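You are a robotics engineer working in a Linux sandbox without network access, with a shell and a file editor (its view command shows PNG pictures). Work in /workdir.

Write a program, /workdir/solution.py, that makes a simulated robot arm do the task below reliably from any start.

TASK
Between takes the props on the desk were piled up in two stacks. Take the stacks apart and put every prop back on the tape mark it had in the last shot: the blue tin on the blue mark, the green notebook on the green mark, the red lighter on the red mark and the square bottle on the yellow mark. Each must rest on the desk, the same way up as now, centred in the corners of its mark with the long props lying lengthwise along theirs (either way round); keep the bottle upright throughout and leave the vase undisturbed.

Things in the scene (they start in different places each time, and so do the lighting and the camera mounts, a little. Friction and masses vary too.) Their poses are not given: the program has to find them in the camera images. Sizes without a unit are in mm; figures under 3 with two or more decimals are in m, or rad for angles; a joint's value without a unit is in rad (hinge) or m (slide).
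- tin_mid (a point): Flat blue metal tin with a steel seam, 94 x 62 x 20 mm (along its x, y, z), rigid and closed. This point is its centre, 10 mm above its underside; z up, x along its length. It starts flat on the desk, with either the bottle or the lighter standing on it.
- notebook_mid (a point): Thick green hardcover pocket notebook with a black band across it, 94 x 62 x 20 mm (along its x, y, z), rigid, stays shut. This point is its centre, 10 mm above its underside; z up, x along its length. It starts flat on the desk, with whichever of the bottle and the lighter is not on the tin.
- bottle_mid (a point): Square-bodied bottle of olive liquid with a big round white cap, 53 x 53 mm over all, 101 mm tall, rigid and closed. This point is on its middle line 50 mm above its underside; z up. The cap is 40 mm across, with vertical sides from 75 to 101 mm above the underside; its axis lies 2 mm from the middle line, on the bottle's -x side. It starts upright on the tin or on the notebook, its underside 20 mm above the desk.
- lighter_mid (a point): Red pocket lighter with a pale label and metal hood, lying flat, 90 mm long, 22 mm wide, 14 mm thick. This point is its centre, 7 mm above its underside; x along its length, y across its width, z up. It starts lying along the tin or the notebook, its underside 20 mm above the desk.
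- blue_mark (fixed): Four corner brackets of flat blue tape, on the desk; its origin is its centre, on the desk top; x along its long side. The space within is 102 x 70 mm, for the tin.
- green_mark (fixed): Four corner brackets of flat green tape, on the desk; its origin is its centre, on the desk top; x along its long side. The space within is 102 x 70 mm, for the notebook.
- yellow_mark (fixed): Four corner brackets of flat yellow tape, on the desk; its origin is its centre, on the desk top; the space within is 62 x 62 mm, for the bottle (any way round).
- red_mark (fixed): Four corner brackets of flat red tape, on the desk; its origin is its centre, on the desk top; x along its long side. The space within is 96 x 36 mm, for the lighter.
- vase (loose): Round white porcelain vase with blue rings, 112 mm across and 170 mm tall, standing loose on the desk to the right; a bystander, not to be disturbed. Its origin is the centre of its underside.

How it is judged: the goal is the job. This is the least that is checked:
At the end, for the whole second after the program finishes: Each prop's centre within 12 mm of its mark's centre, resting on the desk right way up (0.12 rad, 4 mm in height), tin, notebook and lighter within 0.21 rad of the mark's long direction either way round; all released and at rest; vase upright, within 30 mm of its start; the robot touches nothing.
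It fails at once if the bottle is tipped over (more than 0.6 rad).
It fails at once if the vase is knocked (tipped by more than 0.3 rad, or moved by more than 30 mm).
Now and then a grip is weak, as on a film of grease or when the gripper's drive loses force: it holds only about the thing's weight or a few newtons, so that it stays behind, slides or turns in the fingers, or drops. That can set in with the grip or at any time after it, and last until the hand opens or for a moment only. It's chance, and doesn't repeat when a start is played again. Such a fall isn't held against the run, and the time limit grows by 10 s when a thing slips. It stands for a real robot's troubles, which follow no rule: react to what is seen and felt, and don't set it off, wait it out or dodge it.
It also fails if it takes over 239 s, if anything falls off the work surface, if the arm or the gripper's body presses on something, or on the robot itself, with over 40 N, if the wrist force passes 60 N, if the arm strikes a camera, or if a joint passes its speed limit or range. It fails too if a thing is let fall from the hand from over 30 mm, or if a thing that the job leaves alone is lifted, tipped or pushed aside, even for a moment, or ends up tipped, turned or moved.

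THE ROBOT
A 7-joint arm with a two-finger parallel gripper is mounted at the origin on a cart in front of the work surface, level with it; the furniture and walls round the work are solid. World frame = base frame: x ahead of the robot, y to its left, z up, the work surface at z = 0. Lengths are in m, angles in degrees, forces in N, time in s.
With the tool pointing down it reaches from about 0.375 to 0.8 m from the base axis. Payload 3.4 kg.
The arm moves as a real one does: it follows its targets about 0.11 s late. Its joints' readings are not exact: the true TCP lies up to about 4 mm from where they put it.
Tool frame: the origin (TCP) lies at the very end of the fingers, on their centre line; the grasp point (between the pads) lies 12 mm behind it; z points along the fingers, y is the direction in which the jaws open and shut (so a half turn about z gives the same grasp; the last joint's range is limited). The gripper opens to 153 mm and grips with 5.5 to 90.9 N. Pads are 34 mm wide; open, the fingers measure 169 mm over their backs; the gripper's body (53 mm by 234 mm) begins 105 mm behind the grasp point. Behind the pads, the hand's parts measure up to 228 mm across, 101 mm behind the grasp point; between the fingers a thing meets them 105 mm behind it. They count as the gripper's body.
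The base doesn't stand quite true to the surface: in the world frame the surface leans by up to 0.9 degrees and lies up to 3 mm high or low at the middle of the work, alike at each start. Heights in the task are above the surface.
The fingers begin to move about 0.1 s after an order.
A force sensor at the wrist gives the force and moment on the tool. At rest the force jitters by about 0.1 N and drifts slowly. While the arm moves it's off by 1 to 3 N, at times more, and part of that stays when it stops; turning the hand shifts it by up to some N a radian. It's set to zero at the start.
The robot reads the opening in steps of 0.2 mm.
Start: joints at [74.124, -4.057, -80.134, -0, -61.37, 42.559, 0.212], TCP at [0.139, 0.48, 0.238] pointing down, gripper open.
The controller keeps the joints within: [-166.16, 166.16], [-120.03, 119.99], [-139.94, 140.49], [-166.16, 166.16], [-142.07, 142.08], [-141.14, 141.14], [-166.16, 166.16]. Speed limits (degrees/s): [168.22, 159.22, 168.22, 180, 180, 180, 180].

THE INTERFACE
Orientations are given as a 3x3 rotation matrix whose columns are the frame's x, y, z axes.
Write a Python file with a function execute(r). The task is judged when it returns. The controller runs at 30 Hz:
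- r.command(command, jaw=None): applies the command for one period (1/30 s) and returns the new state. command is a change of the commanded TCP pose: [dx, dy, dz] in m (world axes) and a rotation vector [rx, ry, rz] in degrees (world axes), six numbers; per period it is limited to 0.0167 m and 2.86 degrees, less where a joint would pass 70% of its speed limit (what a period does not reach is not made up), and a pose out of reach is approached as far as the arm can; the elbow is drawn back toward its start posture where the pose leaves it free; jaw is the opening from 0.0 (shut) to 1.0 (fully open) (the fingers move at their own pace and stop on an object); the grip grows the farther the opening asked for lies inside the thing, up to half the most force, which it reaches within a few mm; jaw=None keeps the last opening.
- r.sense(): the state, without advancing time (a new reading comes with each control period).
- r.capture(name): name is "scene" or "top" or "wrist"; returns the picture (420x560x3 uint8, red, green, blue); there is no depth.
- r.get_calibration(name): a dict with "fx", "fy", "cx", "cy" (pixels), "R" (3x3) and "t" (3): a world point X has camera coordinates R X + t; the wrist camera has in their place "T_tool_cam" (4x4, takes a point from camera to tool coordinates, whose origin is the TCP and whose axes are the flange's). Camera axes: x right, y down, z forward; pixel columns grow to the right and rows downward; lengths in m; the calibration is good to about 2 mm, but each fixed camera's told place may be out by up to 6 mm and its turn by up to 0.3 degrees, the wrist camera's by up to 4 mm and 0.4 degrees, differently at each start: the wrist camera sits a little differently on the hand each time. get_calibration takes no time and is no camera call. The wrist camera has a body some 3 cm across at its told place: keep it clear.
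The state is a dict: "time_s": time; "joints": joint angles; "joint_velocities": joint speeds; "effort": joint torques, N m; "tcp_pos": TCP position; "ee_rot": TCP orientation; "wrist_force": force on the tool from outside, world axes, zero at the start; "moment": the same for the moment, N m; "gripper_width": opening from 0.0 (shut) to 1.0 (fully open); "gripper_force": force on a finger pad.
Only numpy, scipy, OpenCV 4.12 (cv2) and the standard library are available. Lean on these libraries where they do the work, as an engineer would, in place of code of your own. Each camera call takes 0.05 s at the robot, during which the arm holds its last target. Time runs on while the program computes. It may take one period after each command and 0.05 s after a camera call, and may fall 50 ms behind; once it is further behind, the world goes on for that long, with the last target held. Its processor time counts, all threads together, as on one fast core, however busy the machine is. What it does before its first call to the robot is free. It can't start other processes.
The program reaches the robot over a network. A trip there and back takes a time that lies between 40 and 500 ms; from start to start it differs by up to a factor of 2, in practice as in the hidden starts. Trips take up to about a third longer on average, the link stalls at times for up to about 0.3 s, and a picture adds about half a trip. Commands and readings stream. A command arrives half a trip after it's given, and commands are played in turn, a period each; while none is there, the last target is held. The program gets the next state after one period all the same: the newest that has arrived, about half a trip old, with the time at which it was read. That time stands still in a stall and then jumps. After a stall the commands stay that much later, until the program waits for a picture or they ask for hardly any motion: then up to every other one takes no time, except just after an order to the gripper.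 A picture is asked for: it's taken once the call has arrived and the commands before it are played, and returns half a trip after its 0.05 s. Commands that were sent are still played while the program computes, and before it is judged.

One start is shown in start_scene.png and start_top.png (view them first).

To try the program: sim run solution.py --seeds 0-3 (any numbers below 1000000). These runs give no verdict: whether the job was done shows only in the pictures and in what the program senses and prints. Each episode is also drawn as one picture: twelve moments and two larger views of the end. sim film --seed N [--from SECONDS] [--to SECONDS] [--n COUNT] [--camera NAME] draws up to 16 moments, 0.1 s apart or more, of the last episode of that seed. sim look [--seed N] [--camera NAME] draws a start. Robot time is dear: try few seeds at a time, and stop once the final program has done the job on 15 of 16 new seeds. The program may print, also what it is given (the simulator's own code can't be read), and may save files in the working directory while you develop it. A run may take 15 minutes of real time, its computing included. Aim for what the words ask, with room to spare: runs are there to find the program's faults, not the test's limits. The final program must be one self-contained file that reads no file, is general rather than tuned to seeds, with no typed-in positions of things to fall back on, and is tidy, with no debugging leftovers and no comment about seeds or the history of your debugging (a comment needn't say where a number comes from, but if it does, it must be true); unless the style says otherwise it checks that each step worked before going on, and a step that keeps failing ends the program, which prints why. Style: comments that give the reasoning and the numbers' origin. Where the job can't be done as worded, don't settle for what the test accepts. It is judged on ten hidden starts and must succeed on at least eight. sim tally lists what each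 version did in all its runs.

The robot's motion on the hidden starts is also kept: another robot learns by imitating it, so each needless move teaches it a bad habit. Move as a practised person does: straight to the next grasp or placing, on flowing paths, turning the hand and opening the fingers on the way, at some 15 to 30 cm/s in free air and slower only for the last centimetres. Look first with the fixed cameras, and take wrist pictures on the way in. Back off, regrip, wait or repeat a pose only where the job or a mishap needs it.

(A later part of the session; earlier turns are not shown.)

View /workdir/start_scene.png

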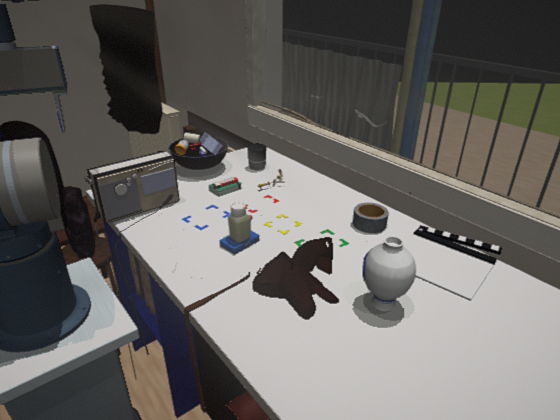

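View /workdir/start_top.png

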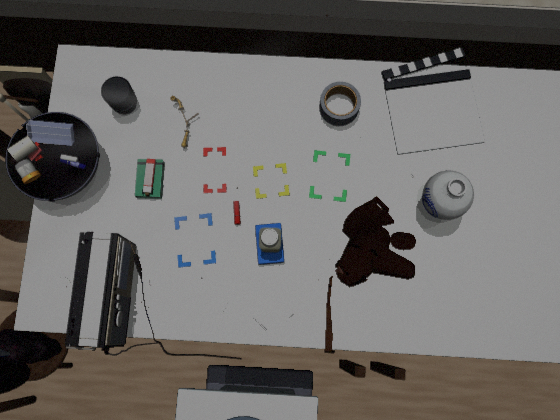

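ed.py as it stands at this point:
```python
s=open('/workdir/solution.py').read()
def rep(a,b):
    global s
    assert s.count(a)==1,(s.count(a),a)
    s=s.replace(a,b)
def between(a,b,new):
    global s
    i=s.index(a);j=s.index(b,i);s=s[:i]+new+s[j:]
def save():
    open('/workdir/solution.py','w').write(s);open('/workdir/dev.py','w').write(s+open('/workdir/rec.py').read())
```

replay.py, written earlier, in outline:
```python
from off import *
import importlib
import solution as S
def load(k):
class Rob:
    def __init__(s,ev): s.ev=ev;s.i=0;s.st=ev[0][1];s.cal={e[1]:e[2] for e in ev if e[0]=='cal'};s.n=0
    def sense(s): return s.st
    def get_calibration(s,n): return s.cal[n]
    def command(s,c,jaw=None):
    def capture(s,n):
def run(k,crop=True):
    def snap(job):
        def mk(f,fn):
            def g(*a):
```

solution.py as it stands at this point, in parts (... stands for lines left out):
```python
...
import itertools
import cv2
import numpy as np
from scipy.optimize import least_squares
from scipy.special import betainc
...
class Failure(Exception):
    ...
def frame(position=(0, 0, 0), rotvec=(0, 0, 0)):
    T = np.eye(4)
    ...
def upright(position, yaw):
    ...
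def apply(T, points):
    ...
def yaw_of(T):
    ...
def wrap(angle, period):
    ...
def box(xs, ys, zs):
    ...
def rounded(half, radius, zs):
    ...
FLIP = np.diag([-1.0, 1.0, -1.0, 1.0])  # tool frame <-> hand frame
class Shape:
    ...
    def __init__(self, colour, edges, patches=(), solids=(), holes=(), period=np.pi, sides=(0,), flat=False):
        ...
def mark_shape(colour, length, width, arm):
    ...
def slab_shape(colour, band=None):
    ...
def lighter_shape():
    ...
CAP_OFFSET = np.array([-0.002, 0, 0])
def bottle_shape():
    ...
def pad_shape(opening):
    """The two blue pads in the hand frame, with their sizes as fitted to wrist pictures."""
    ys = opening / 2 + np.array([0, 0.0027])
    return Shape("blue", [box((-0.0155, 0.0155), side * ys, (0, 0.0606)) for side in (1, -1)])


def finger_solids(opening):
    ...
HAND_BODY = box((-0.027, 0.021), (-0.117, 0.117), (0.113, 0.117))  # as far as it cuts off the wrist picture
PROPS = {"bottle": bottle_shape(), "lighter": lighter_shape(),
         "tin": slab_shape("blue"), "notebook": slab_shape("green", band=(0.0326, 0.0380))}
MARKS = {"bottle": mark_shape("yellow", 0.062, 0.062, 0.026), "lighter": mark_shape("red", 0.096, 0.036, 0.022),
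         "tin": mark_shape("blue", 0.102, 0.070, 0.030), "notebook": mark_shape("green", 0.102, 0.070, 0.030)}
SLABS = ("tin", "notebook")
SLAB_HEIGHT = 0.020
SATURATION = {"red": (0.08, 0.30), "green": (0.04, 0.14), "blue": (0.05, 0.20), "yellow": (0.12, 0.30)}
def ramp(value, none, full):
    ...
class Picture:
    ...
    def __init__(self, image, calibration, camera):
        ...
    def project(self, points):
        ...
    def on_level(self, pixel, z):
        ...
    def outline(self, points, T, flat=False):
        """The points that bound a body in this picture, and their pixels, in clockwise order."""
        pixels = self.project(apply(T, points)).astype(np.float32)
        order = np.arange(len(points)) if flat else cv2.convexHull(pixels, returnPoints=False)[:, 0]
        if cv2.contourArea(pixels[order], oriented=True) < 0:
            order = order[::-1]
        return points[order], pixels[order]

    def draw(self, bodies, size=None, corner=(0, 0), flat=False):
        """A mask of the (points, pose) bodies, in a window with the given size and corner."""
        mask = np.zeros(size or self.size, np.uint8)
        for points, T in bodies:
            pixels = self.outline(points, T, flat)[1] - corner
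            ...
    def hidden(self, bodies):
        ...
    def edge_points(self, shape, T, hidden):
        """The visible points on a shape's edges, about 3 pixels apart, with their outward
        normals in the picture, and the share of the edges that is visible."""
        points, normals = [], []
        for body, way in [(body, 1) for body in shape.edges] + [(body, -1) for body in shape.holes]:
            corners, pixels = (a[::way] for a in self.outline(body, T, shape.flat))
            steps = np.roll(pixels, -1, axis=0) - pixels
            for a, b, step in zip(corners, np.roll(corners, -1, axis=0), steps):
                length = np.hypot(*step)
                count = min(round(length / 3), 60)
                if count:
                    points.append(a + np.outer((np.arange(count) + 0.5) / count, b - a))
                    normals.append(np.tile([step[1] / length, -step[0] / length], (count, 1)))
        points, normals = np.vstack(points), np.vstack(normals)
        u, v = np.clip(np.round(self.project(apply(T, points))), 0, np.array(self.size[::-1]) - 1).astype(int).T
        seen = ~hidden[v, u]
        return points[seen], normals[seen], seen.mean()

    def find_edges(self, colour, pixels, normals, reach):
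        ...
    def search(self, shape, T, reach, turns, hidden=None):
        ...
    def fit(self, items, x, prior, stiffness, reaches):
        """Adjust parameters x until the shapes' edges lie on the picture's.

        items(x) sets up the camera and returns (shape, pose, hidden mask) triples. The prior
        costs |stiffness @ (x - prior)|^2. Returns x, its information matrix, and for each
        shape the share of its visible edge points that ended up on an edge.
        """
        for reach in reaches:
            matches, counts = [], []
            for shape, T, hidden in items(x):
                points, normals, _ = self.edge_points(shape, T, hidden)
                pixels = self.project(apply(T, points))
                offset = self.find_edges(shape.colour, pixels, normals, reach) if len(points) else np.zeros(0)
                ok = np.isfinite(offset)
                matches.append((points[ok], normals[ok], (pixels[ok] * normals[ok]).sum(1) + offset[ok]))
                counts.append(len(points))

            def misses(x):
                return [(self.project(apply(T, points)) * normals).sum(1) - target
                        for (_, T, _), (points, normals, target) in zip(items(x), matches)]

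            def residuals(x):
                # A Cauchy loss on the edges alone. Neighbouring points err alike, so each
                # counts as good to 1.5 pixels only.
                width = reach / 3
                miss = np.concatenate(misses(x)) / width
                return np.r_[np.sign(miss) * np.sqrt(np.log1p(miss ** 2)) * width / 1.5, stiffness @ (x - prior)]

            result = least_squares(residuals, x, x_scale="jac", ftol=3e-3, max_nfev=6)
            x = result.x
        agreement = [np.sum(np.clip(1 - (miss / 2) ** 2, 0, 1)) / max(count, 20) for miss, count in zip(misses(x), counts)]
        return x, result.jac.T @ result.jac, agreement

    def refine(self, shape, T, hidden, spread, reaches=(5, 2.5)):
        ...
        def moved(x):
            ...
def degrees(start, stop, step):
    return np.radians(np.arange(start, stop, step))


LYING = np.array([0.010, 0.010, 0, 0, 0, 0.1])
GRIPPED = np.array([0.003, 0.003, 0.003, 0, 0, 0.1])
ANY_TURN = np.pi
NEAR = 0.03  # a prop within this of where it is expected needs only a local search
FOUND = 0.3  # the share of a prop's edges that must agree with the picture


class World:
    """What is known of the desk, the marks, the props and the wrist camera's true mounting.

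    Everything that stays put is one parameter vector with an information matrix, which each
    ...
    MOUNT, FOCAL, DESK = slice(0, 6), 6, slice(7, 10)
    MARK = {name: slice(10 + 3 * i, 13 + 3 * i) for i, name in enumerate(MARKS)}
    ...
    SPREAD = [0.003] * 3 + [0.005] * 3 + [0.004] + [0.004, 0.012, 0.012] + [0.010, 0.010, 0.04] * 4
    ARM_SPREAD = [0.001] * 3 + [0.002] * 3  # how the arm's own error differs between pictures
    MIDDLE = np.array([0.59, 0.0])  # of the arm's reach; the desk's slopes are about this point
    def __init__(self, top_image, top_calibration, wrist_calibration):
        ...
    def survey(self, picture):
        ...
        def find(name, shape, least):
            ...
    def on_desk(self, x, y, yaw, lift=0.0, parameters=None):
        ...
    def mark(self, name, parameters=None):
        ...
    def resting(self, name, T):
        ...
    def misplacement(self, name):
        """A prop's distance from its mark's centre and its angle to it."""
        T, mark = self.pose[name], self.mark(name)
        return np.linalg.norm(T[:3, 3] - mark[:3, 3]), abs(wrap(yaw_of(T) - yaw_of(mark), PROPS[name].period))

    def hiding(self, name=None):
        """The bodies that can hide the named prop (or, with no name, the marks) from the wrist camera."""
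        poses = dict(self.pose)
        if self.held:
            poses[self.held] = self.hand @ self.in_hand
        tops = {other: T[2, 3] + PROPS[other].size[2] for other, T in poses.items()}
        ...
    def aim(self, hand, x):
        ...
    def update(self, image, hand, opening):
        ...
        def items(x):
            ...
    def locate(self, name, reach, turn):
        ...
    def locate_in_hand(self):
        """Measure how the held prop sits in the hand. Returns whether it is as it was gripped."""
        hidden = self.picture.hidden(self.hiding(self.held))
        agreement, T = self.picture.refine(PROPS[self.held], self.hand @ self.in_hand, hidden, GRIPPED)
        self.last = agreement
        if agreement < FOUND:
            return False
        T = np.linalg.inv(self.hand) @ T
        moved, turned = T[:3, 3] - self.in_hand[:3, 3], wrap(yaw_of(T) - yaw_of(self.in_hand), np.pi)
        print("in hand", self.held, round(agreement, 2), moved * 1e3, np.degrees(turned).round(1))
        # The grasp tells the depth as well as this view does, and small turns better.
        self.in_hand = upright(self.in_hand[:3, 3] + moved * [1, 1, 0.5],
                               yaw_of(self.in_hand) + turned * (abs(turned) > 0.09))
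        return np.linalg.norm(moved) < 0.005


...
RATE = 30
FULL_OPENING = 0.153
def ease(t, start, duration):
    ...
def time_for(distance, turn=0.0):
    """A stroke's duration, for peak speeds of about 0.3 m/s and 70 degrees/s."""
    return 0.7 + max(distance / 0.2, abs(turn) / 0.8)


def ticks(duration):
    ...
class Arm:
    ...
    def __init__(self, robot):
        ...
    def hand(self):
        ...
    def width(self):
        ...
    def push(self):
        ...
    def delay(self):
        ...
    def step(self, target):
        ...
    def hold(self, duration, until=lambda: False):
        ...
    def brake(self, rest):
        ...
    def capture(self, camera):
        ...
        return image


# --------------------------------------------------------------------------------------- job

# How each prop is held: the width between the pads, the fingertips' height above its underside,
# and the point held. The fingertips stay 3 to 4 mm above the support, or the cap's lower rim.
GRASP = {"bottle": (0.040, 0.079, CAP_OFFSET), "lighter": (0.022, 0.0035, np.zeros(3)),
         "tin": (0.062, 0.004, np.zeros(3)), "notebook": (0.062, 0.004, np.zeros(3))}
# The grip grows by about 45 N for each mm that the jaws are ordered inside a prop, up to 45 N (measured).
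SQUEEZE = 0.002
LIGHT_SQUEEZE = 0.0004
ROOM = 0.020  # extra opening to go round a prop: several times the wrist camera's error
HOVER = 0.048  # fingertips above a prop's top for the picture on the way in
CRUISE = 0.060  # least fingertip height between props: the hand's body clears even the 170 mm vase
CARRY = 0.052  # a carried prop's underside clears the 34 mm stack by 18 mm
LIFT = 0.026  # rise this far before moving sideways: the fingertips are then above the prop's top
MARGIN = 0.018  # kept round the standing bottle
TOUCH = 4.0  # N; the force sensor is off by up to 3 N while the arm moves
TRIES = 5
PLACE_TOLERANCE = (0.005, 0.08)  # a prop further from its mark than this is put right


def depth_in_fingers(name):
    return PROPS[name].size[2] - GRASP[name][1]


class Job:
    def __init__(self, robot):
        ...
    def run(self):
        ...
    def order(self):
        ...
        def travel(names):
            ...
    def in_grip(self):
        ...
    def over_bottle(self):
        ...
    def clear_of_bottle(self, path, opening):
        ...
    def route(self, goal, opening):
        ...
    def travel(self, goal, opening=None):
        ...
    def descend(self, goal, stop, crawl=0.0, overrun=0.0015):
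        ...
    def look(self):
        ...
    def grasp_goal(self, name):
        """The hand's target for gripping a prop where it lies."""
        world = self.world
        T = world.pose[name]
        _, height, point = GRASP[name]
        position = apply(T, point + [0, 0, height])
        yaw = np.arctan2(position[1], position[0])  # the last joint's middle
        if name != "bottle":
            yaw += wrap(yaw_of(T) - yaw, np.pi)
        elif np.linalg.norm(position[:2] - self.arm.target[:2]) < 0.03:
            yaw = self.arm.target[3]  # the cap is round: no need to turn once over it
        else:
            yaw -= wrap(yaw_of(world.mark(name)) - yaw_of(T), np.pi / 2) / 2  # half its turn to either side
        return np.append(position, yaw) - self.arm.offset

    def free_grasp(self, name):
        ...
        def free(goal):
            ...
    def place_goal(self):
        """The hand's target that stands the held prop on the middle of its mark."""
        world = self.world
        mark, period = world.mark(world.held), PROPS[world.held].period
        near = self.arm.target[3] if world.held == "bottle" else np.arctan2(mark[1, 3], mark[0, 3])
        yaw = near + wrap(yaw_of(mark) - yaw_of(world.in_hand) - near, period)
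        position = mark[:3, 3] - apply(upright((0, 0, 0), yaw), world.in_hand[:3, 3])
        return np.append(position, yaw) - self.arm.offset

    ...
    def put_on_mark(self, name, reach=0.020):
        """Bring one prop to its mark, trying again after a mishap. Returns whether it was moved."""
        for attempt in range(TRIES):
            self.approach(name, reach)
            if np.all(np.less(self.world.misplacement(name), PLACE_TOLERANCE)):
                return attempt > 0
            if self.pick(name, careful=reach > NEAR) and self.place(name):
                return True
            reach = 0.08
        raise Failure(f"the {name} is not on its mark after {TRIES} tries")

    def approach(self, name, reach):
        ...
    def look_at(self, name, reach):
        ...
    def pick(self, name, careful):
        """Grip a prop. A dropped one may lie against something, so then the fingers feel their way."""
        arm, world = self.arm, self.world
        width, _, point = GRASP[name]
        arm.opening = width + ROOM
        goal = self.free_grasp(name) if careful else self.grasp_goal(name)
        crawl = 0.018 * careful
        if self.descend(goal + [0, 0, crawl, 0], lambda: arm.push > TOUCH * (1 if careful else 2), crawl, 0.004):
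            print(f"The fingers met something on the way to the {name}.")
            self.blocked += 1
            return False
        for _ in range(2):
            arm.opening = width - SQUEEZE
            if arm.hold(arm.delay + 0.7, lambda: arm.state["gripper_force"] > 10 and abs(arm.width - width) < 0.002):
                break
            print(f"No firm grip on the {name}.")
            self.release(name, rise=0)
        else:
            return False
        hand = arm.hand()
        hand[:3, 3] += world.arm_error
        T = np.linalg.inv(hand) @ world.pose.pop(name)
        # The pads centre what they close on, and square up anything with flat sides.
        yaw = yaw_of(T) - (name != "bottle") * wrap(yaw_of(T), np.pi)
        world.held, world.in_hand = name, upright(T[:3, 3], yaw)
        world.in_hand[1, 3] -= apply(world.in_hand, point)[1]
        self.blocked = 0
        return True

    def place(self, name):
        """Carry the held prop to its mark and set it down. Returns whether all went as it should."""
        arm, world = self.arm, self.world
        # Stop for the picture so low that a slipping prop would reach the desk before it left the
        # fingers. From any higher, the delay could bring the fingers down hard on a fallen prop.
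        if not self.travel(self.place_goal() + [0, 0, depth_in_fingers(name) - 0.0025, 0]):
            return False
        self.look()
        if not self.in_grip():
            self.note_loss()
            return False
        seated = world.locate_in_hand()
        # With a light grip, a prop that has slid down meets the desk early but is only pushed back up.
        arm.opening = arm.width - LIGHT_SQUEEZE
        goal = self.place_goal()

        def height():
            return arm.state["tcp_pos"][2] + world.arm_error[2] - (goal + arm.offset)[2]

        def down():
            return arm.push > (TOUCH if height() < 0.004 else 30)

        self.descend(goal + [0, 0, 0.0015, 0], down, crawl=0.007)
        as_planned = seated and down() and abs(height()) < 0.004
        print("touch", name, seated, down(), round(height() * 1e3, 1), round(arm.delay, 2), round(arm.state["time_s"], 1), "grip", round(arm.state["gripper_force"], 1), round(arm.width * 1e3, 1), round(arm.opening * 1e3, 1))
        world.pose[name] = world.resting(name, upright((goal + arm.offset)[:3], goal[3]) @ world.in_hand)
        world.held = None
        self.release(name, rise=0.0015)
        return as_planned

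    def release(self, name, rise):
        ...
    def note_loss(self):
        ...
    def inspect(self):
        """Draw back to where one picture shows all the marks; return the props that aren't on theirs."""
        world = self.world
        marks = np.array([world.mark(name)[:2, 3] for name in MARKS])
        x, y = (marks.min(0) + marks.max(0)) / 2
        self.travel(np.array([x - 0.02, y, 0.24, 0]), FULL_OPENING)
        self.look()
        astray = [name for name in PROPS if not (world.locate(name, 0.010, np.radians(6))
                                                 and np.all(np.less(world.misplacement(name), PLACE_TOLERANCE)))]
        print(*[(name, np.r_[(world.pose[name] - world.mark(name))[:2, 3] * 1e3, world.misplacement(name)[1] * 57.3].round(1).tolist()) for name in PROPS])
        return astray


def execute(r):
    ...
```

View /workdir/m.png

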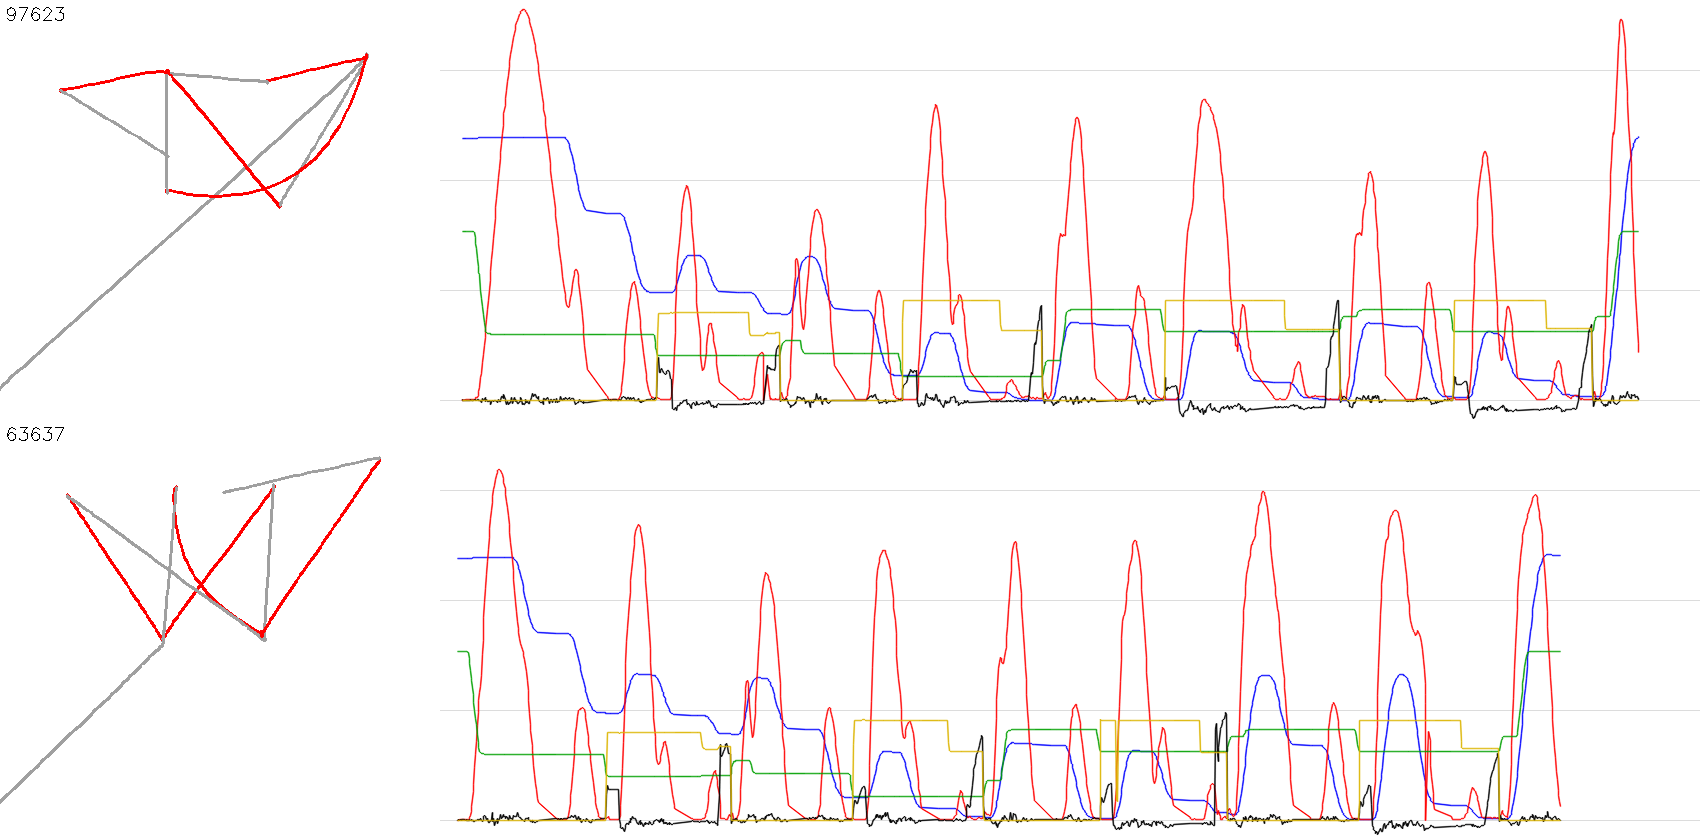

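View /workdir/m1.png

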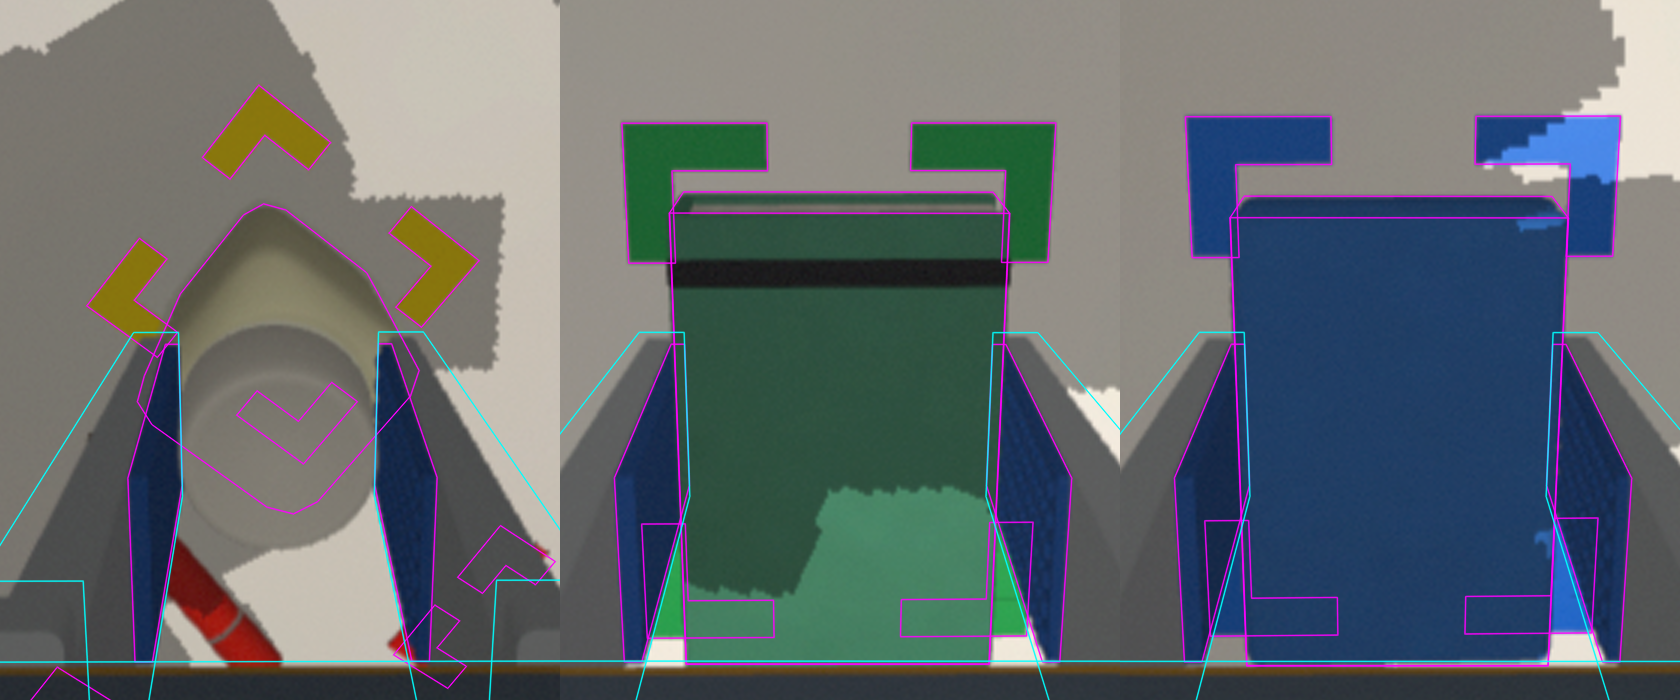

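```bash
cd /workdir; python3 - <<'E'
from ed import *
rep('''for peak speeds of about 0.3 m/s and 70 degrees/s."""
    return 0.7 + max(distance / 0.2, abs(turn) / 0.8)''','''such that its peak (2.07 times its mean speed) stays under 0.3 m/s."""
    return max(0.7 + distance / 0.2, 0.7 + abs(turn) / 0.8, 2.07 * distance / 0.3)''')
save()
E
sim run dev.py --seeds 12-15 | grep -v drawn;  sim run dev.py --seeds 16-19 | grep -v drawn
```

```text
seed 12: ran (49.4 s, 1.09 s of it while the program computed)
  peaks (forces smoothed over 0.04 s; joint_speed as a share of its limit): {'wrist_N': 29.75, 'joint_speed': 0.36}
  printed:
    in hand bottle 0.42 [-0.14  0.35 -2.13] -0.3
    touch bottle True True 3.2 0.5 12.9 grip 24.7 39.9 39.4
    in hand lighter 0.97 [ 0.38  0.24 -0.06] -0.1
    touch lighter True True -0.6 0.5 23.5 grip 16.0 21.8 21.4
    in hand tin 0.63 [-0.1   0.1  -0.45] -0.0
    touch tin True True -0.7 0.5 34.2 grip 22.1 62.1 61.5
    in hand notebook 0.72 [0.63 0.03 0.66] 0.2
    touch notebook True True 0.5 0.5 44.5 grip 22.5 62.1 61.5
    ('bottle', [-3.0, 0.5, 1.2]) ('lighter', [-0.8, -0.6, 0.0]) ('tin', [-0.2, -0.4, 0.1]) ('notebook', [-0.5, 0.8, 0.0])
    All four props are on their marks.
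    log 28619
seed 13: ran (52.99 s, 0.92 s of it while the program computed)
  peaks (forces smoothed over 0.04 s; joint_speed as a share of its limit): {'wrist_N': 19.17, 'joint_speed': 0.32}
  printed:
    in hand bottle 0.57 [-1.6   0.1  -1.54] 0.2
    touch bottle True True -0.5 0.62 13.9 grip 25.2 39.9 39.4
    in hand lighter 0.92 [0.15 0.25 0.37] -0.0
    touch lighter True True 0.1 0.62 25.6 grip 21.4 21.8 21.2
    in hand tin 0.53 [-0.12  0.33  0.57] -0.1
    touch tin True True -0.3 0.62 37.4 grip 20.4 61.9 61.5
    in hand notebook 0.66 [0.62 0.19 0.43] 0.2
    touch notebook True True 0.1 0.62 48.5 grip 22.3 62.1 61.5
    ('bottle', [1.0, 0.2, 0.2]) ('lighter', [-1.7, -0.1, 0.1]) ('tin', [0.6, 1.0, 0.5]) ('notebook', [0.0, 0.1, 0.3])
    All four props are on their marks.
    log 02547
seed 14: ran (85.56 s, 1.62 s of it while the program computed)
  peaks (forces smoothed over 0.04 s; joint_speed as a share of its limit): {'wrist_N': 20.77, 'joint_speed': 0.28}
  printed:
    No firm grip on the bottle.
    No firm grip on the bottle.
    No firm grip on the bottle.
    No firm grip on the bottle.
    No firm grip on the bottle.
    The bottle slipped out of the fingers.
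    No firm grip on the bottle.
    No firm grip on the bottle.
    in hand bottle 0.37 [ 1.49 -0.01  1.78] 3.4
    touch bottle True True 1.0 0.53 49.1 grip 25.2 40.6 39.9
    in hand lighter 0.94 [-0.61  0.13 -1.01] 0.0
    touch lighter True True -0.9 0.53 60.4 grip 21.0 21.8 21.2
    in hand tin 0.53 [-1.43  0.39 -1.45] -0.4
    touch tin True True 0.5 0.53 71.2 grip 20.7 62.1 61.5
    in hand notebook 0.54 [-0.62  0.3   0.23] 0.0
    touch notebook True True 0.3 0.52 81.1 grip 21.2 62.1 61.5
    ('bottle', [3.4, 1.0, 1.7]) ('lighter', [-1.7, 0.6, 0.1]) ('tin', [0.1, -0.0, 0.1]) ('notebook', [-0.3, 0.4, 0.1])
    All four props are on their marks.
    log 45230
seed 15: ran (47.72 s, 0.86 s of it while the program computed)
  peaks (forces smoothed over 0.04 s; joint_speed as a share of its limit): {'wrist_N': 13.51, 'joint_speed': 0.34}
  printed:
    in hand bottle 0.36 [ 0.51  1.89 -0.37] -0.0
    touch bottle True True 1.3 0.44 12.2 grip 24.8 40.6 39.9
    in hand lighter 0.96 [ 0.39 -0.   -0.82] 0.4
    touch lighter True True 0.4 0.44 23.3 grip 21.2 21.8 21.2
    in hand tin 0.66 [-1.    0.84 -1.32] -0.8
    touch tin True True -0.0 0.44 33.7 grip 22.0 62.1 61.5
    in hand notebook 0.69 [0.18 0.14 0.97] 0.1
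    touch notebook True True 0.8 0.44 43.2 grip 21.7 62.1 61.5
    ('bottle', [0.6, 1.5, 0.5]) ('lighter', [-0.7, -0.9, 0.9]) ('tin', [1.2, -0.3, 0.3]) ('notebook', [-0.3, -0.5, 0.2])
    All four props are on their marks.
    log 27391
4 run
seed 16: ran (62.05 s, 1.47 s of it while the program computed)
  peaks (forces smoothed over 0.04 s; joint_speed as a share of its limit): {'wrist_N': 18.62, 'joint_speed': 0.34}
  printed:
    in hand bottle 0.52 [0.33 0.63 0.77] 1.5
    touch bottle True True -0.3 0.64 15.2 grip 23.6 40.1 39.5
    The lighter slipped out of the fingers.
    in hand lighter 0.92 [-0.44 -0.03 -1.48] 0.2
    touch lighter True True -1.0 0.64 35.4 grip 21.1 21.8 21.2
    in hand notebook 0.79 [ 1.55  0.2  -3.02] 0.0
    touch notebook True True 2.9 0.64 46.0 grip 19.7 61.9 61.5
    in hand tin 0.79 [-0.03  0.15 -0.4 ] 0.1
    touch tin True True -1.0 0.64 57.5 grip 22.0 62.1 61.5
    ('bottle', [0.2, 0.6, 2.4]) ('lighter', [-0.1, 0.6, 1.4]) ('tin', [1.0, 0.5, 1.1]) ('notebook', [-0.7, 0.5, 0.3])
    All four props are on their marks.
    log 36115
seed 17: ran (50.78 s, 1.04 s of it while the program computed)
  peaks (forces smoothed over 0.04 s; joint_speed as a share of its limit): {'wrist_N': 18.77, 'joint_speed': 0.24}
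  printed:
    in hand bottle 0.54 [-0.21  1.24  0.39] -0.3
    touch bottle True True 0.6 0.57 13.4 grip 25.3 41.8 41.1
    in hand lighter 0.94 [-0.78  0.21 -1.58] -0.1
    touch lighter True True -0.5 0.57 25.0 grip 21.3 21.8 21.2
    in hand notebook 0.65 [-0.28  0.1  -0.69] 0.2
    touch notebook True True 0.1 0.57 35.8 grip 21.4 62.1 61.5
    in hand tin 0.63 [-0.45  0.1  -0.8 ] 0.1
    touch tin True True -0.1 0.58 46.2 grip 21.8 62.1 61.5
    ('bottle', [0.9, 1.1, 0.2]) ('lighter', [0.0, 0.5, 0.3]) ('tin', [-0.3, 0.7, 0.2]) ('notebook', [-0.0, -0.1, 0.2])
    All four props are on their marks.
    log 36888
seed 18: ran (49.09 s, 1.02 s of it while the program computed)
  peaks (forces smoothed over 0.04 s; joint_speed as a share of its limit): {'wrist_N': 21.96, 'joint_speed': 0.26}
  printed:
    in hand bottle 0.6 [0.45 0.19 1.47] 0.3
    touch bottle True True 2.0 0.5 13.5 grip 25.4 39.9 39.4
    in hand tin 0.57 [-0.85  0.14 -1.24] 0.2
    touch tin True True -2.2 0.5 25.2 grip 21.4 61.9 61.5
    in hand lighter 0.92 [-0.01  0.28 -3.81] -0.0
    touch lighter True True 2.7 0.5 34.5 grip 23.7 21.6 21.1
    in hand notebook 0.67 [-0.09  0.08  0.85] 0.3
    touch notebook True True 0.6 0.49 44.7 grip 21.5 62.1 61.5
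    ('bottle', [-0.6, 1.3, 0.4]) ('lighter', [-1.2, 0.2, 0.5]) ('tin', [0.3, 0.3, 0.0]) ('notebook', [-0.4, 0.3, 0.3])
    All four props are on their marks.
    log 70350
seed 19: ran (99.46 s, 1.82 s of it while the program computed)
  peaks (forces smoothed over 0.04 s; joint_speed as a share of its limit): {'wrist_N': 28.58, 'joint_speed': 0.33}
  printed:
    in hand bottle 0.31 [ 1.57  0.34 -1.31] -2.0
    touch bottle True True 3.7 0.59 12.8 grip 28.8 39.9 39.2
    in hand lighter 0.93 [-2.04  0.02  0.66] 0.3
    touch lighter True True -1.4 0.58 25.1 grip 23.2 21.8 21.2
    in hand notebook 0.59 [-0.14  0.09 -0.54] 0.2
    touch notebook True True 0.4 0.59 36.3 grip 21.3 62.1 61.5
    in hand tin 0.5 [-0.56  0.31  1.19] 0.2
    touch tin True True -1.3 0.59 48.5 grip 23.1 62.1 61.5
    ('bottle', [-0.9, 1.1, 20.4]) ('lighter', [-0.1, 0.3, 0.5]) ('tin', [0.7, 0.1, 0.3]) ('notebook', [0.3, 0.4, 0.3])
    No firm grip on the bottle.
    No firm grip on the bottle.
    No firm grip on the bottle.
    No firm grip on the bottle.
    No firm grip on the bottle.
    No firm grip on the bottle.
    No firm grip on the bottle.
    No firm grip on the bottle.
    No firm grip on the bottle.
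    No firm grip on the bottle.
    Stopped: the bottle is not on its mark after 5 tries.
    log 63881
4 run
```

```bash
cd /workdir; python3 - <<'E'
import pickle,numpy as np
np.set_printoptions(precision=1,suppress=True,linewidth=150)
for k,a,b in (('45230',6.5,48),('63881',6,9),('63881',57,62),('36888',6.5,10)):
    print(k);last=None
    for e in pickle.load(open(f'/workdir/d/run_{k}.pk','rb')):
        if e[0]=='cmd':
            s=e[3];key=(round(s['gripper_width']*153/.4),round(s['gripper_force']/6))
            if a<s['time_s']<b and s['gripper_width']*153<46 and key!=last: print('  ',round(s['time_s'],2),s['tcp_pos']*1e3,s['wrist_force'],round(e[2]*153,1),round(s['gripper_width']*153,1),round(s['gripper_force'],1))
            last=key
E
for k in 63881 45230 27391 28619; do python3 replay.py $k | head -5; cp d/o0.png d/a$k.png; cp d/o1.png d/b$k.png; done; python3 -c "
import cv2,numpy as np
K='63881 45230 27391 28619'.split()
cv2.imwrite('m.png',np.vstack([np.hstack([cv2.imread(f'd/{p}{k}.png')[480:900,630:1050] for k in K]) for p in 'ab']))"
```

View /workdir/m.png

```text
45230
   15.79 [619.5 273.4  98. ] [ 0.5 -1.1  2.3] 38.0 45.0 5.6
   15.81 [619.5 273.5  98. ] [-0.3  0.9  4.9] 38.0 43.3 35.5
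   15.82 [619.5 273.5  98. ] [-1.   0.3  5.8] 38.0 42.8 35.5
   16.92 [619.5 273.5  98.1] [-0.4  0.1  2.5] 38.0 43.0 13.6
   16.94 [619.5 273.5  98.1] [0.  0.  0.2] 38.0 45.0 0.0
   17.26 [619.4 273.4  97.9] [-0.1  0.4  0.2] 38.0 44.1 23.3
   17.27 [619.4 273.4  97.9] [-0.2  0.4  0.6] 38.0 43.3 33.8
   17.32 [619.4 273.4  97.9] [-0.2  0.3  0.2] 38.0 43.0 33.6
   18.12 [619.8 273.6  98.6] [-2.   0.4 37.9] 54.0 41.7 40.5
   18.16 [620.5 273.9  99.5] [-1.  -1.6  8.4] 54.0 41.5 10.8
   18.19 [620.9 274.1 100. ] [-0.4 -0.2  7.6] 54.0 41.2 8.0
   18.42 [621.  274.1 100.1] [ 0.1 -0.3  2.5] 54.0 41.7 2.0
   18.45 [620.8 274.   99.9] [-0.   0.1 -0.1] 54.0 44.9 0.0
   24.47 [619.7 273.2  98.2] [0.1 1.2 0.4] 38.0 45.0 2.7
   24.49 [619.8 273.3  98.3] [-0.1  0.5  4.4] 38.0 42.8 35.1
   24.52 [619.8 273.3  98.2] [-0.7 -0.1  5.2] 38.0 42.3 35.1
   25.19 [619.9 273.3  98.3] [-0.7  0.7  2.5] 54.0 42.2 34.7
   25.93 [619.7 273.2  98.1] [-0.2  0.2 -0.2] 38.0 45.2 2.5
   25.97 [619.7 273.2  98.1] [-0.4  0.4  0.4] 38.0 42.6 33.9
   26.15 [620.6 273.5  99.3] [-1.2 -1.9  9.5] 38.0 41.5 12.8
   26.19 [621.1 273.7  99.9] [-0.2 -0.3  6.3] 38.0 41.5 6.6
   26.82 [620.2 271.9 101.2] [-0.5  1.3  3.4] 38.0 40.4 5.6
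   26.99 [620.5 262.8 112. ] [-0.5  0.8 -0.9] 38.0 40.1 5.6
   27.08 [622.8 254.  120.4] [0.1 0.9 0. ] 38.0 39.5 4.7
   27.12 [623.9 248.9 123.8] [0.2 0.6 0.5] 38.0 38.7 0.0
   27.17 [625.2 243.2 126.9] [-0.   0.3  0.4] 38.0 38.2 0.0
   28.43 [638.5 132.9 164.5] [-0.2 -0.9 -1.1] 100.0 38.8 0.0
   28.46 [638.  137.7 168.7] [ 0.  -0.7 -0.5] 100.0 41.7 0.0
   34.42 [621.  255.6  98. ] [ 0.  -0.2  0.1] 38.0 45.0 3.3
   34.46 [621.  255.6  98.1] [-0.2  0.7  2.6] 38.0 42.8 34.1
   34.5 [621.  255.6  98.1] [-0.3  0.1  3.3] 38.0 42.5 34.2
   35.56 [621.1 255.7  98.2] [-0.1 -0.2  2.2] 38.0 42.6 13.3
   35.59 [621.  255.7  98.2] [0.2 0.1 0. ] 38.0 46.0 0.0
   35.9 [620.9 255.6  98. ] [-0.5 -0.2  3.1] 38.0 44.1 17.3
   35.92 [620.9 255.7  98. ] [-0.5  0.6  3.7] 38.0 42.8 34.5
   35.99 [621.  255.7  98.1] [-0.3  0.8  2.2] 38.0 42.5 34.0
   37.08 [621.  255.6  98.1] [0.1 0.1 0.6] 54.0 45.0 0.3
   43.15 [621.7 255.4  98.5] [-0.8  0.2  7. ] 38.0 42.0 36.1
   43.74 [621.9 255.4  98.8] [-0.7  1.   2.9] 38.0 41.7 35.6
   43.77 [622.  255.2  99.1] [-0.2  1.2  1.5] 38.0 41.4 35.3
   43.81 [621.9 254.8  99.7] [ 0.1  1.  -0.1] 38.0 40.7 34.9
   43.84 [621.6 253.8 100.6] [ 0.1  0.5 -1.9] 38.0 40.3 41.0
   47.94 [ 678.3 -152.    94.7] [ 0.1 -0.  -1. ] 39.9 40.4 29.7
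   47.99 [ 678.3 -152.    94.6] [ 0.  -0.1 -0.9] 39.9 40.6 25.9
63881
   7.62 [615.8 281.9  96.8] [-0.1 -0.9  2. ] 38.0 44.1 25.3
   7.64 [615.7 281.9  96.7] [ 0.2 -0.8  0.6] 38.0 43.1 35.8
   7.83 [615.8 281.9  96.9] [ 0.5 -0.3 10.9] 38.0 41.0 6.9
   7.86 [615.8 281.9  96.9] [-0.  -0.1  1.8] 38.0 40.1 15.3
   7.91 [615.7 281.9  96.8] [ 0.2 -0.3  2. ] 38.0 40.3 6.0
   8.72 [615.  271.8 105.1] [-0.6  0.5 -1.7] 38.0 39.8 45.3
63881
   58.34 [648.1 -21.1  75.6] [-1.5  0.8  6.3] 38.0 45.2 30.7
   58.38 [648.1 -21.1  75.6] [-0.5  0.3  6.1] 38.0 44.2 35.9
   58.42 [648.1 -21.1  75.6] [-0.3  0.3  4.4] 38.0 44.1 35.2
   59.48 [648.2 -21.1  75.7] [-0.2 -0.2  2.7] 38.0 44.4 13.4
   59.84 [648.1 -21.1  75.5] [ 0.1 -0.  -0.6] 38.0 44.5 33.5
   59.98 [648.8 -21.1  76.4] [-0.5  3.5 43.1] 38.0 42.3 33.9
   60.01 [649.5 -21.1  77.1] [-1.9  1.8 10.7] 38.0 42.3 12.6
   60.04 [650.  -21.2  77.7] [-0.1  1.   9.6] 38.0 42.0 10.2
   61.04 [649.9 -21.2  77.6] [ 0.6  0.  -0. ] 54.0 43.6 0.1
36888
   7.47 [486.6 132.4  96.4] [ 0.5 -0.2  1.6] 38.0 42.3 28.1
   7.51 [486.6 132.4  96.4] [ 0.2 -0.2  0.9] 38.0 41.7 33.8
0 t0.39 {'bottle': 0.98, 'lighter': 0.99, 'pads': 0.95} [ 1.5 -2.   1.1 -0.2 -2.7  0.6 -0.4 -3.8  3.6  5.2] [-0.   0.   0.2]
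    0 locate ('bottle',) True 0.57 t0.33
1 t0.20 {'bottle': 0.99, 'lighter': 0.99, 'tin': 0.99, 'notebook': 0.99} [ 1.  -1.8  1.3  0.9 -1.  -4.6 -1.7 -3.   7.7 15. ] [-1.3  0.1 -0.6]
in hand bottle 0.31 [ 1.6  0.3 -1.3] -2.0
    1 locate_in_hand () True 0.31 t0.05
0 t0.12 {'notebook': 0.99, 'pads': 0.97} [-1.7 -2.9  1.4  0.6 -1.2  2.  -0.8 -3.7  3.5  3.4] [-0.  -0.   0.2]
    0 locate ('bottle',) True 0.58 t0.12
No firm grip on the bottle.
No firm grip on the bottle.
1 t0.32 {'lighter': 0.99, 'tin': 0.99, 'notebook': 0.99, 'pads': 0.92} [-1.6 -3.   1.5  0.7 -1.1  3.1 -1.8 -4.4  4.   9.3] [ 0.7 -0.1  0.2]
0 t0.63 {'bottle': 0.99, 'lighter': 0.99, 'tin': 0.99, 'notebook': 0.99, 'pads': 0.76} [ 2.6 -1.3  3.7  1.7  0.1  1.   0.9 -2.9 -0.2  9.7] [-0.   0.1  0.2]
    0 locate ('bottle',) True 0.59 t0.33
1 t0.24 {'bottle': 0.99, 'lighter': 1.0, 'notebook': 0.99} [ 2.5 -0.7  3.6  4.7  0.5  0.1  0.9 -2.5  5.1 14. ] [-0.2 -0.4 -0.2]
in hand bottle 0.36 [ 0.5  1.9 -0.4] -0.0
    1 locate_in_hand () True 0.36 t0.03
0 t0.43 {'bottle': 0.99, 'lighter': 0.99, 'tin': 0.99, 'notebook': 0.99, 'pads': 0.96} [-0.5 -0.6  3.9  0.5 -0.7  1.7  1.  -2.5  2.4 13.2] [-0.   0.   0.2]
    0 locate ('bottle',) True 0.6 t0.30
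1 t0.05 {'bottle': 0.99, 'lighter': 0.99} [-0.7 -0.6  3.9  0.5 -0.  -0.   1.2 -2.9  6.1 13.5] [-0.3  0.7  0.2]
in hand bottle 0.42 [-0.1  0.3 -2.1] -0.3
    1 locate_in_hand () True 0.42 t0.01
```

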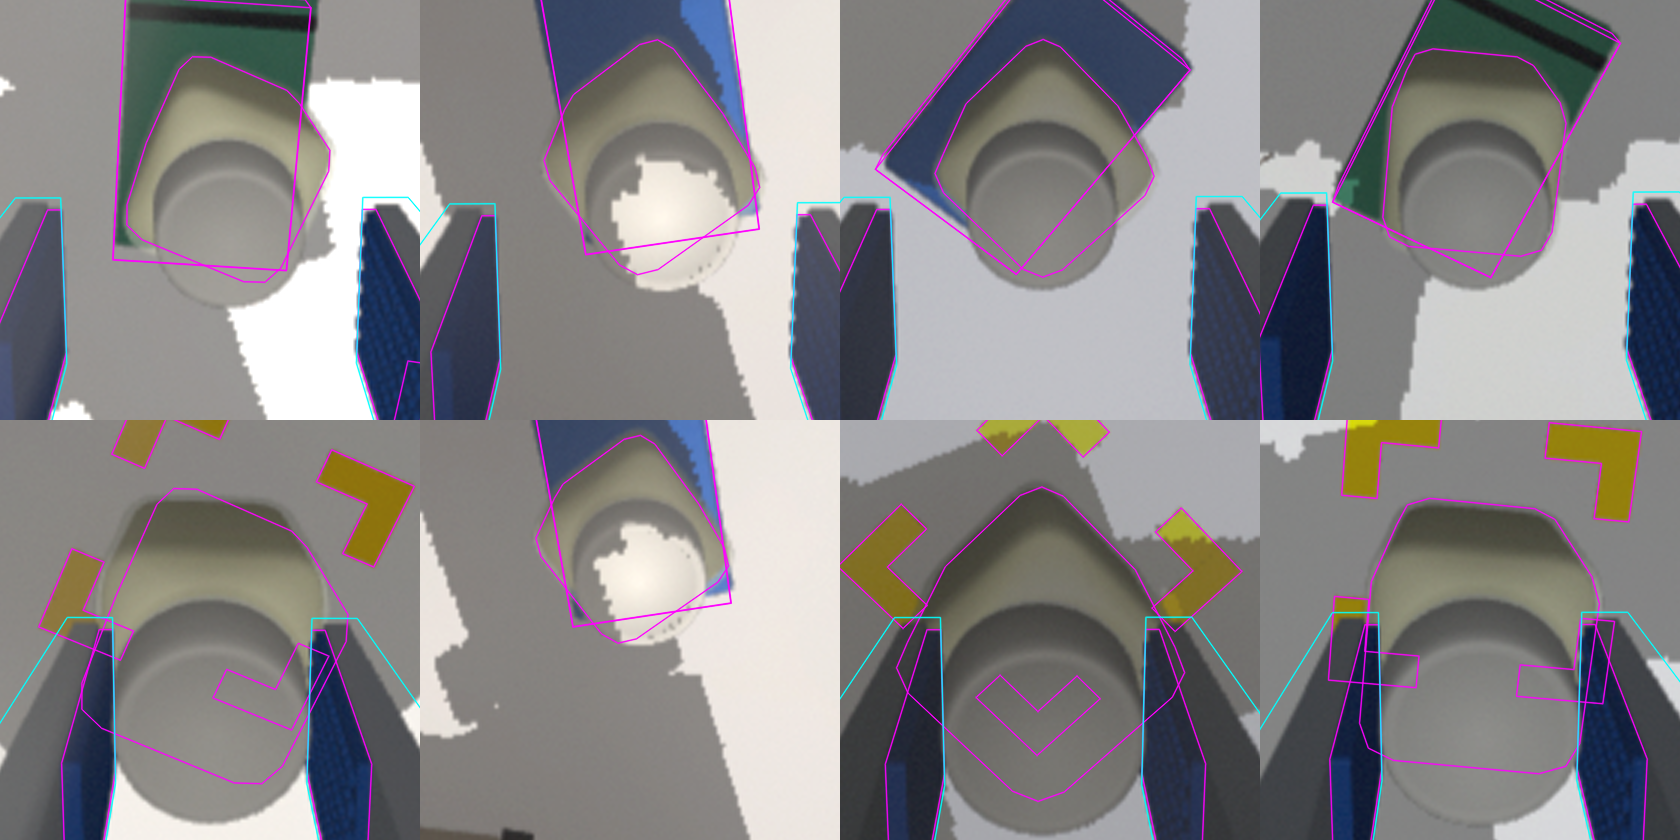

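```bash
cd /workdir; cat > stat.py <<'E'
from replay import *
import glob
M=[]
for f in sorted(glob.glob('d/run_*.pk')):
    ev=pickle.load(open(f,'rb'));cal={e[1]:e[2] for e in ev if e[0]=='cal'};C=[(e[2],ev[i+1][1]) for i,e in enumerate(ev) if e[0]=='cap']
    w=S.World(C[0][0],cal['top'],cal['wrist']);im,s=C[1]
    w.update(im,hand(S,s),s['gripper_width']*.153);T=w.pose['bottle'].copy();w.locate('bottle',.02,3)
    d=cal['wrist']['T_tool_cam'][:3,:3]@w.x[:3]*1e3;M.append(np.r_[d,w.x[3:7]*1e3])
    print(f[6:11],M[-1].round(1),'top err',((T-w.pose['bottle'])[:2,3]*1e3).round(1),np.degrees(S.wrap(S.yaw_of(T)-S.yaw_of(w.pose['bottle']),np.pi/2)).round(0),np.degrees(S.yaw_of(w.pose['bottle'])).round(0),round(w.last,2))
print(np.mean(M,0),np.std(M,0))
E
mv stat.py stats1.py; python3 stats1.py
```

```text
02547 [-0.8  2.2  3.   0.4 -5.4  1.2  0.3] top err [-2.2 -5.1] 3.0 -6.0 0.59
27391 [-0.3 -2.6  3.9  1.7  0.1  1.   0.9] top err [-0.4  1.3] 1.0 -31.0 0.59
28619 [ 0.4  0.5  4.   0.5 -0.7  1.7  1. ] top err [2.6 0.4] -3.0 0.0 0.6
36115 [-2.9 -0.1  3.4  1.7 -3.1  0.3 -0.2] top err [-2.5  1. ] -2.0 -23.0 0.6
36888 [ 1.4 -0.1  4.1 -0.3 -3.4 -0.4  0.5] top err [-0.7 -0.7] 15.0 -9.0 0.6
38607 [-1.5 -0.6  2.4  1.9 -1.7 -0.7  0.5] top err [-2.4 -2.9] 0.0 23.0 0.58
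45230 [-2.4  1.7  2.1  0.6 -1.2  2.  -0.8] top err [-2.4  0.1] 1.0 45.0 0.58
63637 [-3.5  1.5  0.2  2.3 -4.2  1.2  0. ] top err [-4.  -4.1] 0.0 -22.0 0.6
63881 [-1.6 -1.5  1.6 -0.2 -2.7  0.6 -0.4] top err [-2.6  4.2] 2.0 -18.0 0.57
68933 [-0.8  2.1  2.5 -0.5 -3.1  2.5 -0.2] top err [-0.4 -1.2] -5.0 13.0 0.55
70350 [-2.9  1.4  3.9  2.  -1.5 -1.5  1.2] top err [-1.3  4. ] -5.0 -23.0 0.66
97623 [-3.1 -1.7 -0.3  0.5 -0.6  1.3 -0. ] top err [-4.8  0.9] 4.0 -30.0 0.59
s7.pk [-0.9 -0.7  2.4  1.7 -4.   1.9  0.1] top err [-1.8  2.3] 0.0 -24.0 0.54
[-1.4491  0.1589  2.553   0.9406 -2.4272  0.8532  0.2226] [1.4082 1.4901 1.3457 0.9399 1.5656 1.1211 0.5711]
```

```bash
cd /workdir; python3 - <<'E'
from ed import *
rep("side * ys, (0, 0.0606))","side * ys, (0.0022, 0.0628))")
rep('''with their sizes as fitted to wrist pictures."""''','''with their sizes as fitted to wrist pictures.
    The blue ends about 2 mm short of the fingertips (from touching the desk)."""''')
between("        u, v = np.clip(np.round(self.project","        return points[seen]",'''        pixels = self.project(apply(T, points))

        def at(mask, pixels):
            u, v = np.clip(np.round(pixels), 0, np.array(self.size[::-1]) - 1).astype(int).T
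            return mask[v, u]

        seen = ~at(hidden, pixels)
        if shape.holes:  # an edge shows only where there is colour on its inner side
            body, holes = (self.draw([(part, T) for part in parts]) for parts in (shape.edges, shape.holes))
            seen &= at(body > holes, pixels - 2.5 * normals)
''')
between('''        yaw = np.arctan2(position[1], position[0])  # the last''',"        return np.append(position, yaw) - self.arm.offset\n\n    def free",'''        near = np.arctan2(position[1], position[0])  # the last joint's middle
        if name == "bottle":
            # Gripped askew, the cap is wider and twists in the pads, so the jaws go square to the
            # faces: to the pair that needs the least turning, from here or on to the mark.
            over_it = np.linalg.norm(position[:2] - self.arm.target[:2]) < NEAR
            near = self.arm.target[3] if over_it else near + wrap(yaw_of(world.mark(name)) - near, np.pi / 2)
        yaw = near + wrap(yaw_of(T) - near, PROPS[name].period)
''')
rep('''        """A prop's distance from its mark's centre and its angle to it."""
        T, mark = self.pose[name], self.mark(name)
        return np.linalg.norm(T[:3, 3] - mark[:3, 3]), abs(wrap(yaw_of(T) - yaw_of(mark), PROPS[name].period))
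''','''        """A prop's distance from its mark's centre and its angle to it."""
        T, mark = self.pose[name], self.mark(name)
        return np.linalg.norm(T[:3, 3] - mark[:3, 3]), abs(wrap(yaw_of(T) - yaw_of(mark), PROPS[name].period))

    def on_mark(self, name):
        """The brackets leave 3 to 4.5 mm of play, and a picture from afar errs by up to 2 mm.
        The bottle may stand any way round."""
        distance, angle = self.misplacement(name)
        return distance < 0.0055 and (angle < 0.08 or name == "bottle")
''')
rep("np.all(np.less(self.world.misplacement(name), PLACE_TOLERANCE))","self.world.on_mark(name)")
between("        astray = [name","        print(*","        astray = [name for name in PROPS if not (world.locate(name, 0.010, np.radians(6)) and world.on_mark(name))]\n")
rep("PLACE_TOLERANCE = (0.005, 0.08)  # a prop further from its mark than this is put right\n","")
rep('''        agreement, T = self.picture.refine(PROPS[self.held], self.hand @ self.in_hand, hidden, GRIPPED)
''','''        turns = degrees(-36, 37, 18) if self.held == "bottle" else [0]  # only the bottle can twist in the pads
        agreement, T = max((self.picture.refine(PROPS[self.held], self.hand @ self.in_hand @ upright((0, 0, 0), turn),
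                                                hidden, GRIPPED) for turn in turns), key=lambda result: result[0])
''')
rep("abs(arm.width - width) < 0.002)","abs(arm.width - width) < 0.004)")
rep('"lighter": (0.022, 0.0035,','"lighter": (0.022, 0.003,')
rep("        seated = world.locate_in_hand()\n","        depth = world.in_hand[2, 3]\n        seated = world.locate_in_hand()\n")
rep("        self.descend(goal + [0, 0, 0.0015, 0], down, crawl=0.007)\n",'''        early = 0.0015 + 2 * max(depth - world.in_hand[2, 3], 0)  # if it seems to have slid, feel sooner
        self.descend(goal + [0, 0, early, 0], down, crawl=early + 0.005)
''')
rep("arm.push > (TOUCH if height() < 0.004 else 30)","arm.push > (TOUCH if height() < early + 0.003 else 30)")
rep("FOUND = 0.3 ","FOUND = 0.35 ")
save()
E
for f in d/run_*.pk; do k=${f:6:5}; k=${k%.pk}; [ $k = 38607 ] && continue; echo $k $(python3 replay.py $k 2>&1| grep -E "locate|in hand bottle" | sed -E "s/ +[0-9]+ locate \('(...).*',\)/\1/; s/ +[0-9]+ locate_in_hand \(\)/H/; s/ t[0-9.]+$//; s/True //; s/in hand bottle//"); done
```

```text
02547 bot 0.92 0.94 [-1.5 0.1 -1.7] -0.0 H 0.94 lig 0.86 H 0.9 tin 0.9 H 0.5 not 0.9 H 0.7 bot 0.95 lig 0.59 tin 0.77 not 0.63
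27391 bot 0.97 0.64 [0.9 0.3 0.7] -13.2 H 0.64 lig 0.8 H 0.96 tin 0.87 H 0.68 not 0.85 H 0.73 bot 0.92 lig 0.56 tin 0.65 not 0.72
28619 bot 0.92 0.69 [-0.2 0.4 -2.2] -0.3 H 0.69 lig 0.77 H 0.97 tin 0.88 H 0.59 not 0.91 H 0.73 bot 0.9 lig 0.68 tin 0.72 not 0.73
36115 bot 0.94 0.87 [0.4 0.7 1.2] 1.2 H 0.87 lig 0.89 lig 0.69 H 0.92 not 0.89 H 0.78 tin 0.96 H 0.71 bot 0.95 lig 0.59 tin 0.72 not 0.66
36888 bot 0.96 0.92 [-0.2 1.2 0.4] 0.2 H 0.92 lig 0.87 H 0.94 not 0.92 H 0.7 tin 0.9 H 0.61 bot 0.95 lig 0.64 tin 0.81 not 0.62
45230 bot 0.93 bot 0.9 H False 0.07 bot False 0.0 bot False 0.0
63637 bot 0.95 0.87 [-0.2 0.7 -1.1] 0.3 H 0.87 lig 0.92 H 0.93 not 0.93 H 0.72 tin 0.83 H 0.78 bot 0.94 lig 0.72 tin 0.75 not 0.45
63881 bot 0.9 0.97 [ 1.3 1.1 -2.3] 21.4 H 0.97 lig 0.8 H 0.93 not 0.76 H 0.63 tin 0.89 H 0.45 bot 0.91 lig 0.67 tin 0.64 not 0.69
68933 bot 0.81 0.95 [-0.5 0.3 1.9] 0.5 H 0.95 lig 0.79
70350 bot 0.95 0.95 [0.5 0.2 2. ] 0.2 H 0.95 tin 0.87 H 0.39 lig 0.93 H 0.92 not 0.93 H 0.72 bot 0.94 lig 0.57 tin 0.98 not 0.66
97623 bot 0.95 0.87 [0.1 1.2 2.2] -0.0 H 0.87 lig 0.82 H 0.97 not 0.88 H 0.73 tin 0.87 H 0.45 bot 0.95 lig 0.76 tin 0.8 not 0.79
s7 bot 0.84 0.93 [-0.2 0.6 -0.7] 6.1 H 0.93 lig 0.92 lig 0.92 lig False 0.0 lig False 0.0
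```

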